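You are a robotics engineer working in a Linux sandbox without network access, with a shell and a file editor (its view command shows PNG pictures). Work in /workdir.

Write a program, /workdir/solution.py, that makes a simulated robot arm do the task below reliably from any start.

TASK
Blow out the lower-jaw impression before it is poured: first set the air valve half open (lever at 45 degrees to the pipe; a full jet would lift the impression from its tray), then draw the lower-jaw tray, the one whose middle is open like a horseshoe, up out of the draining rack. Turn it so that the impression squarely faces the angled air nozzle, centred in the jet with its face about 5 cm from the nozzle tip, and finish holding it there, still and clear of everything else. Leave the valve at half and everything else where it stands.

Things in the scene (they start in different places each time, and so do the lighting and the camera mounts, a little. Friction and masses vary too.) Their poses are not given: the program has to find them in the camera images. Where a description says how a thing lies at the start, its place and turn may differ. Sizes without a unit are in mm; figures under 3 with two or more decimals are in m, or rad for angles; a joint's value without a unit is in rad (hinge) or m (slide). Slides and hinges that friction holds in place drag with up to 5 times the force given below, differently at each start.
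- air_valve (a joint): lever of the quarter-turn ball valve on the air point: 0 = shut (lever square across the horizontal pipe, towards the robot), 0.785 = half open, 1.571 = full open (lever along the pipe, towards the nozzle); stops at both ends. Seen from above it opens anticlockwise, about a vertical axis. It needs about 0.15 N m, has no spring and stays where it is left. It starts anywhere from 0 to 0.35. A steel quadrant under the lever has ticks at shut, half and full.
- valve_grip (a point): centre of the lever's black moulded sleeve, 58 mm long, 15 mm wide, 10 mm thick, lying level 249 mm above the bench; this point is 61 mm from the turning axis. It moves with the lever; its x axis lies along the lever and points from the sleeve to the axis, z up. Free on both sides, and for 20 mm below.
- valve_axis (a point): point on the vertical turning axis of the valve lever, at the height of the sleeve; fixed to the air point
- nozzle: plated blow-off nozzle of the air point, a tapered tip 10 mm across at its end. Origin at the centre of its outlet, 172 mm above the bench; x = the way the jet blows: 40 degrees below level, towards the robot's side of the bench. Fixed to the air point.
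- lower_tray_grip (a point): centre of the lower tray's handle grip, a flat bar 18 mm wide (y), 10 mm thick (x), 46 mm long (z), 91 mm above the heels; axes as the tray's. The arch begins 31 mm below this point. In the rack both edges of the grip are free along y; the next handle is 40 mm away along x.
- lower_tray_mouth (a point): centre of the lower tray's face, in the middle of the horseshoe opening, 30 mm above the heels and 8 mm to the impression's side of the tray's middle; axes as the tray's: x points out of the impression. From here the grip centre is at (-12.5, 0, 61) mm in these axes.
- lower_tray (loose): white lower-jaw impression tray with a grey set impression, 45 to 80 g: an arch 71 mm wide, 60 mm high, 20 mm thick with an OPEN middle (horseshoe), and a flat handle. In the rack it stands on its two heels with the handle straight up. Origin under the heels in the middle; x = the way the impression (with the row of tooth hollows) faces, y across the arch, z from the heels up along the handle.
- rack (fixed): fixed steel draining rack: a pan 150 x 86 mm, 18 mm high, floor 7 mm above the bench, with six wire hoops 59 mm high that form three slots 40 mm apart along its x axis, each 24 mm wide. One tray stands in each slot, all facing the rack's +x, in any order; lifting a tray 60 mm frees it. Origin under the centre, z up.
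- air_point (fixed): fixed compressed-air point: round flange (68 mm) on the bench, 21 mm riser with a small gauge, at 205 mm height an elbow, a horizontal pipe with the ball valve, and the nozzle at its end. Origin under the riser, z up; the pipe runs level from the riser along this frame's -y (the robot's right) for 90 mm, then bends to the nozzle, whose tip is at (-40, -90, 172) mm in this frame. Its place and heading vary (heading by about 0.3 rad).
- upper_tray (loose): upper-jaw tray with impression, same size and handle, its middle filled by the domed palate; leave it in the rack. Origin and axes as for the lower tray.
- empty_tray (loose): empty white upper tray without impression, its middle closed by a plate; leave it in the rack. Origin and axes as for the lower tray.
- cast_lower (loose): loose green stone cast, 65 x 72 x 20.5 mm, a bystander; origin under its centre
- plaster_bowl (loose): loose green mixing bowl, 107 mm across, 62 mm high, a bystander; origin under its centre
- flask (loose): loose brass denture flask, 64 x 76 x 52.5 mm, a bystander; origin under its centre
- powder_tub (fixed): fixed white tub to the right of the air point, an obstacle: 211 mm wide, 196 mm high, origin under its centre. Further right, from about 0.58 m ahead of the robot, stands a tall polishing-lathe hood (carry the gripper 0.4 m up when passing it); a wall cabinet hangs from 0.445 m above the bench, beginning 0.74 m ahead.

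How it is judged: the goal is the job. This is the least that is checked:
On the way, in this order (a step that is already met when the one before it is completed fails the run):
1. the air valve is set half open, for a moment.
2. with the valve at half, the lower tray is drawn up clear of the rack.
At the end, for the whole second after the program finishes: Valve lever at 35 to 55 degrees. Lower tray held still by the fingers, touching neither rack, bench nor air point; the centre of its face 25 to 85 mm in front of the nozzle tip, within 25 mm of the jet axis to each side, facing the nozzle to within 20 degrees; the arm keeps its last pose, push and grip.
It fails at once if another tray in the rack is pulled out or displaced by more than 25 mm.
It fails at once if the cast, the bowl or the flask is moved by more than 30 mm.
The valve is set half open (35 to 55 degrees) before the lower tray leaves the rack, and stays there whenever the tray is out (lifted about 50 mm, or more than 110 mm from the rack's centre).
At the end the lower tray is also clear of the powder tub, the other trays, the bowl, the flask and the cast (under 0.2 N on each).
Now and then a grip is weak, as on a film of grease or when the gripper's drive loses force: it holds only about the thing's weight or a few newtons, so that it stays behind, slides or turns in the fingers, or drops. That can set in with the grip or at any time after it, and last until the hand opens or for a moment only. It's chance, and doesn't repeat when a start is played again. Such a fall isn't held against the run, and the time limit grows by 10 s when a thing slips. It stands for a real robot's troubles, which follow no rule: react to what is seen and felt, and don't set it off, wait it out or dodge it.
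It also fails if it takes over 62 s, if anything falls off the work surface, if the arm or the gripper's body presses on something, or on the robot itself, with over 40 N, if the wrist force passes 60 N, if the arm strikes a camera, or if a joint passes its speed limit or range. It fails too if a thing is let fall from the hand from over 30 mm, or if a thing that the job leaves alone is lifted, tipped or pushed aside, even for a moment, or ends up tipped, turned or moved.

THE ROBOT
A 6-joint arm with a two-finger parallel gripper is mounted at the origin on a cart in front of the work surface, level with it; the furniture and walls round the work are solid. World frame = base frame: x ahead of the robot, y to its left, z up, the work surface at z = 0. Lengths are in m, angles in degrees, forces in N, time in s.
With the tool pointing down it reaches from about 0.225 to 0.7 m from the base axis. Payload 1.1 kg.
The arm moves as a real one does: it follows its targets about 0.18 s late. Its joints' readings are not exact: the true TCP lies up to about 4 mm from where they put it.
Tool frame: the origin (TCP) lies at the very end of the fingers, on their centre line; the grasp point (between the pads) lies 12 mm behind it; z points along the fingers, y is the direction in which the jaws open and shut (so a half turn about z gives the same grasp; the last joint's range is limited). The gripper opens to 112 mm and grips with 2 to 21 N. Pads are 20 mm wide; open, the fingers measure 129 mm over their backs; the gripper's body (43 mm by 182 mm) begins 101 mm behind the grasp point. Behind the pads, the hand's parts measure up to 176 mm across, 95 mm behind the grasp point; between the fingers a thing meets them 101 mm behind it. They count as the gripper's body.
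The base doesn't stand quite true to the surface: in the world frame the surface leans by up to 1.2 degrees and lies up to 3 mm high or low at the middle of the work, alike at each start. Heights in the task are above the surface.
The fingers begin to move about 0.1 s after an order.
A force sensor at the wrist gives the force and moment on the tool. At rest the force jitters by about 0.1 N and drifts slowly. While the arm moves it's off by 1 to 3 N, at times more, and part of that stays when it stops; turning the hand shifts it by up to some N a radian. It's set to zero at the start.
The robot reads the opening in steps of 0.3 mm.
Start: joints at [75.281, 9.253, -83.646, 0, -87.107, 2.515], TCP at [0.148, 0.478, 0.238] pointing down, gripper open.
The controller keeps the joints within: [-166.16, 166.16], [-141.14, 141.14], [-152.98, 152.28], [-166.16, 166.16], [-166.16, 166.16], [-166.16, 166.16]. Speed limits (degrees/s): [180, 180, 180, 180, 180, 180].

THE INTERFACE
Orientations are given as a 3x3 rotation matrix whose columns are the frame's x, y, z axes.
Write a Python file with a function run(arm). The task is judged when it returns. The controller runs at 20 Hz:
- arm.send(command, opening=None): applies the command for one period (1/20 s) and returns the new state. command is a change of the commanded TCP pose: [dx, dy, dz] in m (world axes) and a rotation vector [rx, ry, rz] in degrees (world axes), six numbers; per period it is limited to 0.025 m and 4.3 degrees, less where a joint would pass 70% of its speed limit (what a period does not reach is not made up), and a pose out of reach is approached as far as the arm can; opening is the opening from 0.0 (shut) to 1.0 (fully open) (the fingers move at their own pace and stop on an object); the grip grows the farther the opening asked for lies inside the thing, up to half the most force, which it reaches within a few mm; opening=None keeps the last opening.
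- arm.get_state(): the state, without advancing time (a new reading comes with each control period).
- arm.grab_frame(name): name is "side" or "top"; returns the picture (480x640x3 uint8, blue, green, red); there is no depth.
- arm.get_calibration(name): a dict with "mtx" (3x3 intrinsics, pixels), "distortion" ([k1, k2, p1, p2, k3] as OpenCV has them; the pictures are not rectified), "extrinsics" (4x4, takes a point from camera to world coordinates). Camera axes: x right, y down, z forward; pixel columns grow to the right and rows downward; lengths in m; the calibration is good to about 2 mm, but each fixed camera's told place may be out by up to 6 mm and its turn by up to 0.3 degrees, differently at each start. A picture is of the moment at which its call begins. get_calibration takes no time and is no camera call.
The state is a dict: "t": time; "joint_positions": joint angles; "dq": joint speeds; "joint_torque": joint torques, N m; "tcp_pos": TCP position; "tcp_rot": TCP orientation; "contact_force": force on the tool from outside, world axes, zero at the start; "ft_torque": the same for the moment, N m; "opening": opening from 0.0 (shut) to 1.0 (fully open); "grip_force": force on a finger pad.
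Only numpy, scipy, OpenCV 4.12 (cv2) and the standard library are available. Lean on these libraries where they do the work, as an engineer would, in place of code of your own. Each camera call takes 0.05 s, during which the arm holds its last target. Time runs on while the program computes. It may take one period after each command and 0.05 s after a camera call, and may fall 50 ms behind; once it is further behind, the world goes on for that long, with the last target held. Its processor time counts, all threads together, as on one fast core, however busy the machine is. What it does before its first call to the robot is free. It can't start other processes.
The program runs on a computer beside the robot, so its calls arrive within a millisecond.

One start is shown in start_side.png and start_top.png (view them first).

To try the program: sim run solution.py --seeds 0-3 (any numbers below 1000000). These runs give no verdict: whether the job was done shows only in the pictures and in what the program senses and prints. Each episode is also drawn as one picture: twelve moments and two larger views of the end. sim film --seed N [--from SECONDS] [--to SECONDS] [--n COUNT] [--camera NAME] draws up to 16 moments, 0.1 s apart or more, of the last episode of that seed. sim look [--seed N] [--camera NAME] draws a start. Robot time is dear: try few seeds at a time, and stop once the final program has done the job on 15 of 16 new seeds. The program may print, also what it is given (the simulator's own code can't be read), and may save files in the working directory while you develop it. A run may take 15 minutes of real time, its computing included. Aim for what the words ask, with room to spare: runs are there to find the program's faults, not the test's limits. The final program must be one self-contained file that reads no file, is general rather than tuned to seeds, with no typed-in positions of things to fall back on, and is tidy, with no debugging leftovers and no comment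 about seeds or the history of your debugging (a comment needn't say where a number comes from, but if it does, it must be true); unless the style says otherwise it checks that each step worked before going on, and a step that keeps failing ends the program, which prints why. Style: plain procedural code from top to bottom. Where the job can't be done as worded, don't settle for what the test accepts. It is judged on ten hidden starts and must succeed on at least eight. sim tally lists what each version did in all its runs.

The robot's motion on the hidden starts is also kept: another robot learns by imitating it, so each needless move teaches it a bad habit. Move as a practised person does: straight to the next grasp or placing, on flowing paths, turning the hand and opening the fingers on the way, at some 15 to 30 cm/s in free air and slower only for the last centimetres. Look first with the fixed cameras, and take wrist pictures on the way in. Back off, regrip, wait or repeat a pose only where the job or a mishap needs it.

View /workdir/start_side.png

View /workdir/start_top.png

```bash
cd /workdir; ls -la; sim --help; nproc; python3 -c "import cv2,scipy,numpy;print(cv2.__version__,scipy.__version__,numpy.__version__)"
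```

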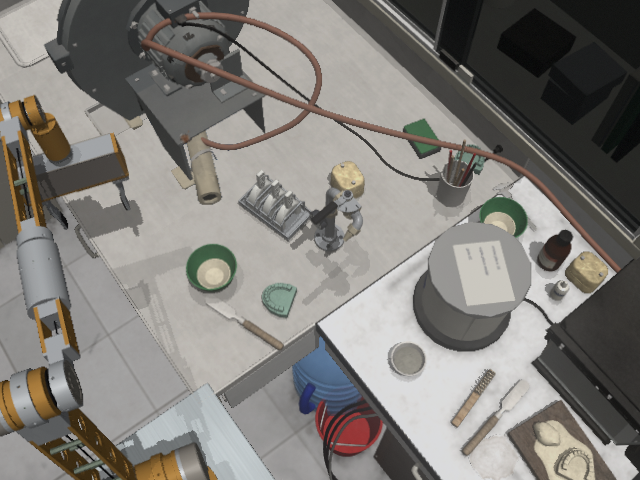

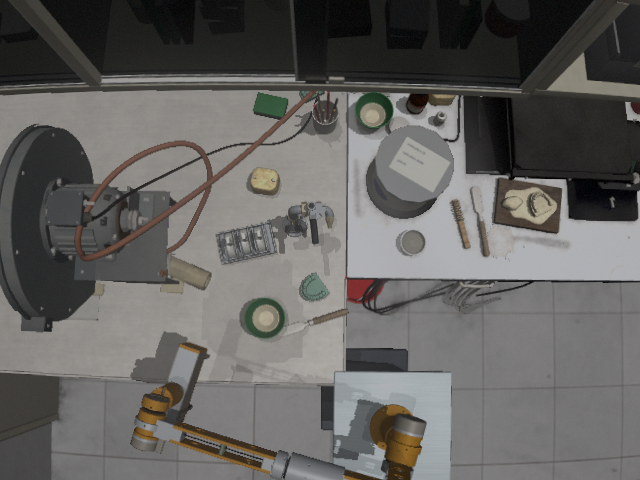

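```text
total 848
drwxr-xr-x  3 agent agent   4096 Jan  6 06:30 .
drwxr-xr-x 23 root  root    4096 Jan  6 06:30 ..
drwxr-xr-x  2 agent agent   4096 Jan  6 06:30 pics
-rw-r--r--  1 agent agent 438554 Jan  1  1970 start_side.png
-rw-r--r--  1 agent agent 413349 Jan  1  1970 start_top.png
usage: sim [-h] {run,look,film,tally} ...

positional arguments:
  {run,look,film,tally}

options:
  -h, --help            show this help message and exit
4
4.12.0 1.16.1 2.3.5
```

```bash
cd /workdir; sim run --help; sim look --help; sim film --help; ls pics
cat > cap.py <<'E'
import numpy as np, cv2, pickle, time, os
def run(arm):
    d={}
    for n in ("side","top"):
        d[n]=[arm.grab_frame(n) for _ in range(2)]
        d[n+"_cal"]=arm.get_calibration(n)
    d["state"]=arm.get_state()
    print(d["side_cal"],d["top_cal"],d["state"])
    os.makedirs("caps",exist_ok=True)
    k=len(os.listdir("caps"))
    pickle.dump(d,open("caps/%d_%d.pkl"%(k,os.getpid()),"wb"))
E
sim run cap.py --seeds 0; ls -R . | head -30
```

```text
usage: sim run [-h] [--seeds SEEDS] [--film] program

positional arguments:
  program

options:
  -h, --help     show this help message and exit
  --seeds SEEDS
  --film
usage: sim look [-h] [--seed SEED] [--camera CAMERA]

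options:
  -h, --help       show this help message and exit
  --seed SEED
  --camera CAMERA
usage: sim film [-h] [--seed SEED] [--from START] [--to STOP] [--n N]
                [--camera CAMERA]

options:
  -h, --help       show this help message and exit
  --seed SEED
  --from START
  --to STOP
  --n N
  --camera CAMERA
seed 0: ran (1.5 s)
  peaks (forces smoothed over 0.04 s; joint_speed as a share of its limit): {'wrist_N': 0.43, 'joint_speed': 0.0}
  printed:
    {'mtx': array([[674.70784756,   0.        , 316.60427738],
           [  0.        , 674.70784756, 234.22995014],
           [  0.        ,   0.        ,   1.        ]]), 'distortion': array([-0.116074,  0.      ,  0.      ,  0.      ,  0.      ]), 'extrinsics': array([[ 0.74987807, -0.5920056 ,  0.29531721,  0.07364685],
           [-0.66157004, -0.66911157,  0.33854805, -0.2377235 ],
           [-0.00282218, -0.44924278, -0.89340526,  1.33264445],
           [ 0.        ,  0.        ,  0.        ,  1.        ]])} {'mtx': array([[540.30752705,   0.        , 314.49932613],
           [  0.        , 540.30752705, 246.30257417],
           [  0.        ,   0.        ,   1.        ]]), 'distortion': array([-0.15154226,  0.        ,  0.        ,  0.        ,  0.        ]), 'extrinsics': array([[ 0.00259   , -0.98778458,  0.15580408,  0.27675269],
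           [-0.99991448, -0.00455544, -0.01225908,  0.24989786],
           [ 0.01281909, -0.155759  , -0.9877119 ,  1.46028096],
           [ 0.        ,  0.        ,  0.        ,  1.        ]])} {'t': 0.2, 'joint_positions': array([ 75.1380577 ,   9.43938888, -84.02403323,   0.15786788,
           -87.24230786,   2.49290608]), 'dq': array([ 0.09259561, -0.46872067,  0.68643841, -0.12626604, -0.04241341,
            0.04941883]), 'joint_torque': array([ 6.54196675e-02, -9.73172734e+00,  7.68668813e+00, -3.93181646e-01,
           -6.90119693e-03, -5.28355548e-03]), 'tcp_pos': array([0.1477405 , 0.47462006, 0.23387597]), 'tcp_rot': array([[ 0.29839527,  0.95442464, -0.00581919],
           [ 0.9543615 , -0.29844381, -0.01119884],
           [-0.01242515, -0.00221193, -0.99992036]]), 'contact_force': array([-0.48553251,  0.14003795, -0.17088546]), 'ft_torque': array([0.00311668, 0.03265355, 0.00332754]), 'grip_force': 0.0, 'opening': 0.9993817204301074}
1 run
.:
cap.py
caps
pics
start_side.png
start_top.png

./caps:
0_889.pkl

./pics:
```

```bash
cd /workdir; sim look --seed 1; sim look --seed 1 --camera top; sim look --seed 1 --camera foo; ls -la pics . ; python3 -c "
import cv2
for n,(x,y) in (('side',(230,150)),('top',(205,170))):
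    im=cv2.imread('start_%s.png'%n)[y:y+120,x:x+150]
    cv2.imwrite('z_%s.png'%n,cv2.resize(im,None,fx=8,fy=8,interpolation=cv2.INTER_CUBIC))
"
```

View /workdir/z_side.png

View /workdir/z_top.png

```text
picture: /workdir/pics/look_1.png
picture: /workdir/pics/look_2.png
.:
total 856
drwxr-xr-x  4 agent agent   4096 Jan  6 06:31 .
drwxr-xr-x 23 root  root    4096 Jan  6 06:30 ..
-rw-r--r--  1 agent agent    399 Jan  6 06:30 cap.py
drwxr-xr-x  2 agent agent   4096 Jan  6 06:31 caps
drwxr-xr-x  2 agent agent   4096 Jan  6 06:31 pics
-rw-r--r--  1 agent agent 438554 Jan  1  1970 start_side.png
-rw-r--r--  1 agent agent 413349 Jan  1  1970 start_top.png

pics:
total 844
drwxr-xr-x 2 agent agent   4096 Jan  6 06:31 .
drwxr-xr-x 4 agent agent   4096 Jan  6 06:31 ..
-rw-r--r-- 1 agent agent 436292 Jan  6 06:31 look_1.png
-rw-r--r-- 1 agent agent 417007 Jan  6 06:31 look_2.png
refused: cameras: side, top
```

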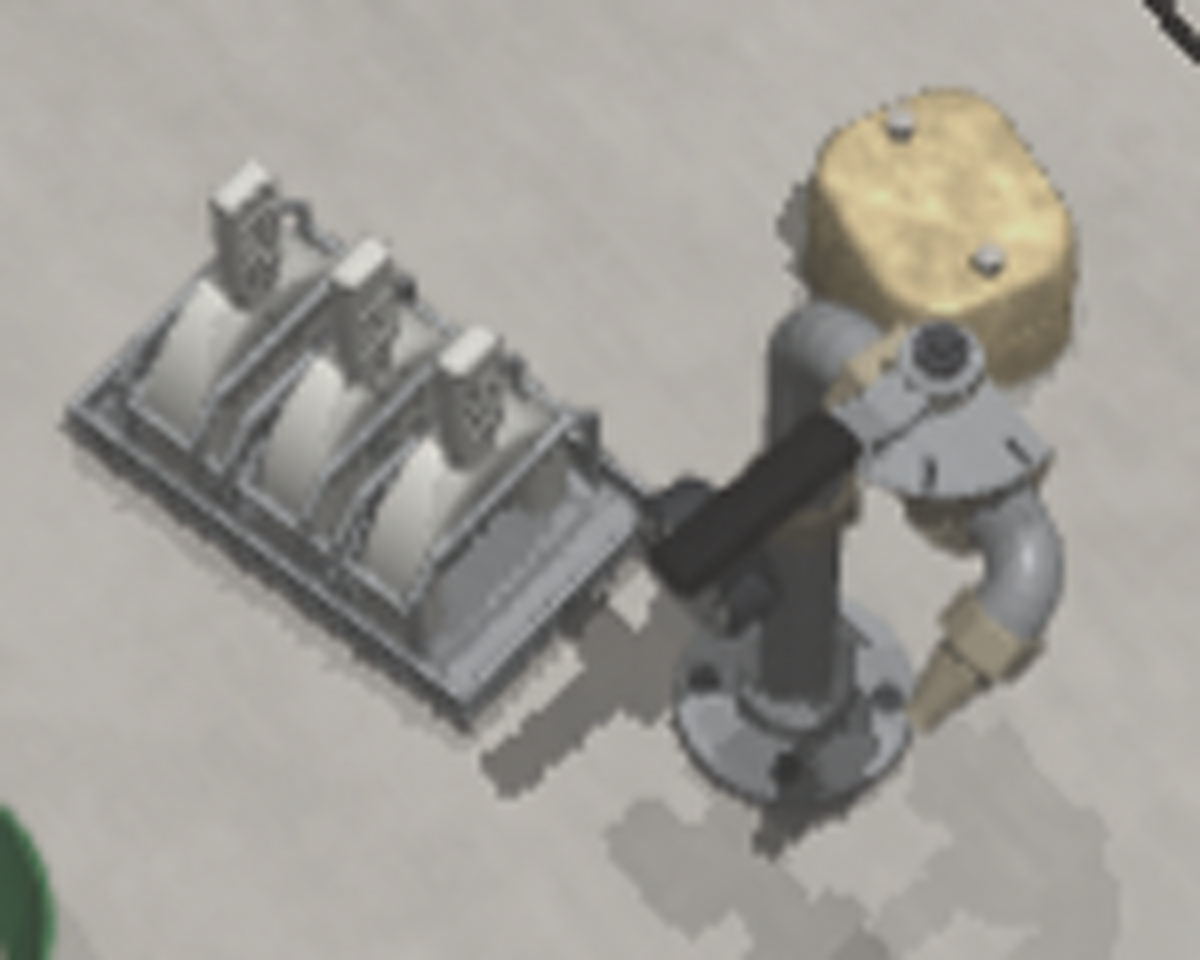

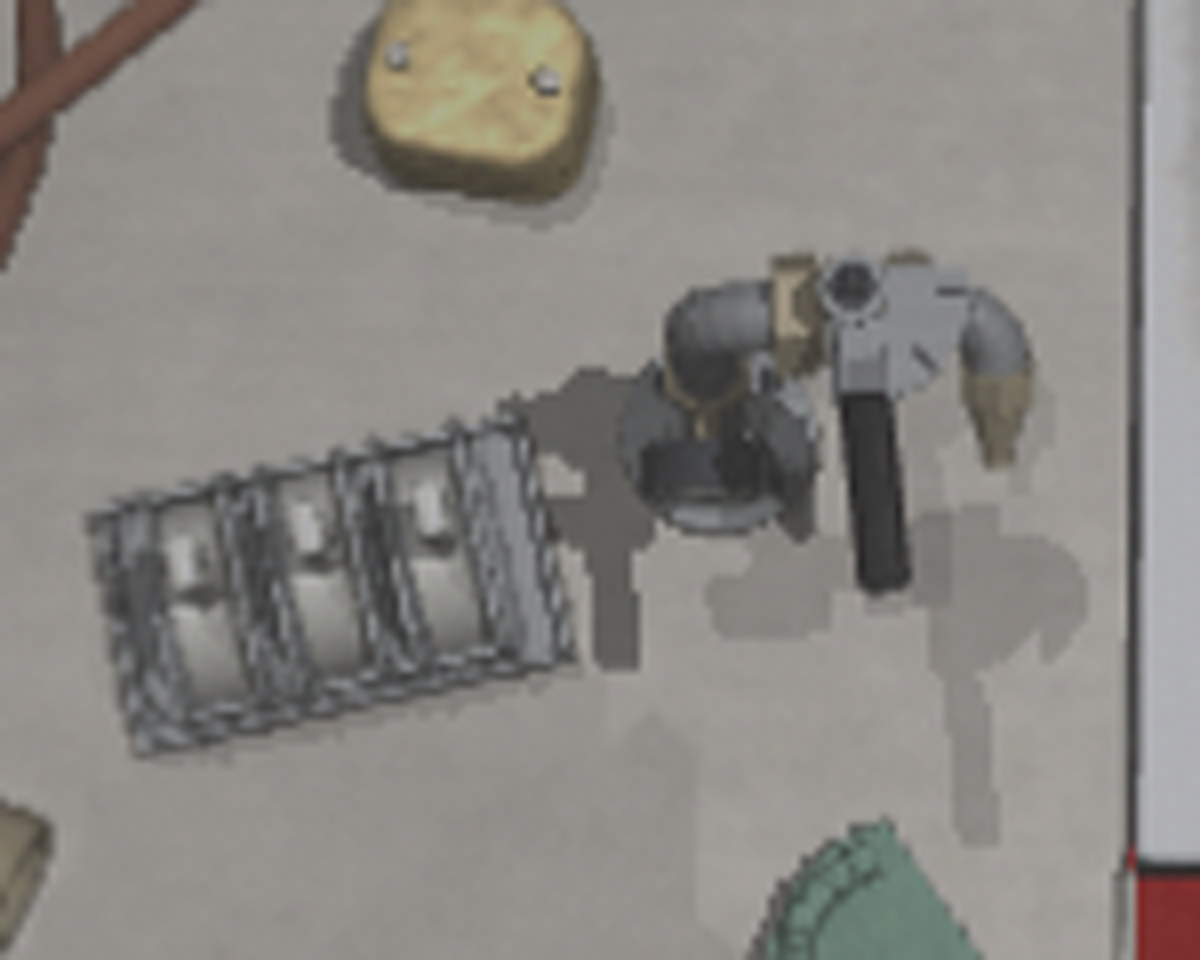

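```bash
cd /workdir; rm caps/*; sed -i '/print(d/d' cap.py; for s in $(seq 0 15); do sim run cap.py --seeds $s >/dev/null; f=$(ls caps/*_*.pkl); mv $f caps/s$s.pkl; done; ls caps
cat > util.py <<'E'
import numpy as np, cv2, pickle
def load(s): return pickle.load(open('/workdir/caps/s%d.pkl'%s,'rb'))
def proj(cal,P):
    P=np.asarray(P,float); T=cal['extrinsics']; c=(P-T[:3,3])@T[:3,:3]
    u=c[...,:2]/c[...,2:]; r=(u**2).sum(-1,keepdims=True); u=u*(1+cal['distortion'][0]*r)
    K=cal['mtx']; return u*[K[0,0],K[1,1]]+K[:2,2]
def tile(ims,n):
    while len(ims)%n: ims.append(np.zeros_like(ims[0]))
    return np.vstack([np.hstack(ims[i:i+n]) for i in range(0,len(ims),n)])
E
python3 -c "
from util import *
for n,(x,y) in (('side',(180,110)),('top',(170,140))):
    ims=[cv2.resize(load(s)[n][0][y:y+200,x:x+230],None,fx=2,fy=2,interpolation=cv2.INTER_CUBIC) for s in range(16)]
    cv2.imwrite('z_%s.png'%n,tile(ims,4))
d=load(0);print(np.std(d['side'][0].astype(float)-d['side'][1]))
for s in range(5):
  d=load(s);print(d['side_cal']['extrinsics'][:3,3],d['top_cal']['extrinsics'][:3,3],d['side_cal']['mtx'][0],d['side_cal']['distortion'],d['state']['tcp_pos'])
"
```

View /workdir/z_side.png

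View /workdir/z_top.png

```text
s0.pkl
s1.pkl
s10.pkl
s11.pkl
s12.pkl
s13.pkl
s14.pkl
s15.pkl
s2.pkl
s3.pkl
s4.pkl
s5.pkl
s6.pkl
s7.pkl
s8.pkl
s9.pkl
1.0306029987176661
[ 0.07364685 -0.2377235   1.33264445] [0.27675269 0.24989786 1.46028096] [674.70784756   0.         316.60427738] [-0.116074  0.        0.        0.        0.      ] [0.1477405  0.47462006 0.23387597]
[ 0.09112548 -0.23248379  1.35587063] [0.27654869 0.23915995 1.45591076] [674.70784756   0.         316.60427738] [-0.116074  0.        0.        0.        0.      ] [0.14774887 0.47461926 0.23386988]
[ 0.09622632 -0.23758854  1.35103471] [0.26269166 0.23194402 1.48479691] [674.70784756   0.         316.60427738] [-0.116074  0.        0.        0.        0.      ] [0.14773749 0.47461918 0.23388064]
[ 0.07319386 -0.24008098  1.34765477] [0.2779645  0.23146396 1.47978681] [674.70784756   0.         316.60427738] [-0.116074  0.        0.        0.        0.      ] [0.14774585 0.47461915 0.23387455]
[ 0.08014024 -0.23120772  1.35637006] [0.2787539  0.23733047 1.45253767] [674.70784756   0.         316.60427738] [-0.116074  0.        0.        0.        0.      ] [0.14774106 0.47462016 0.23387832]
```

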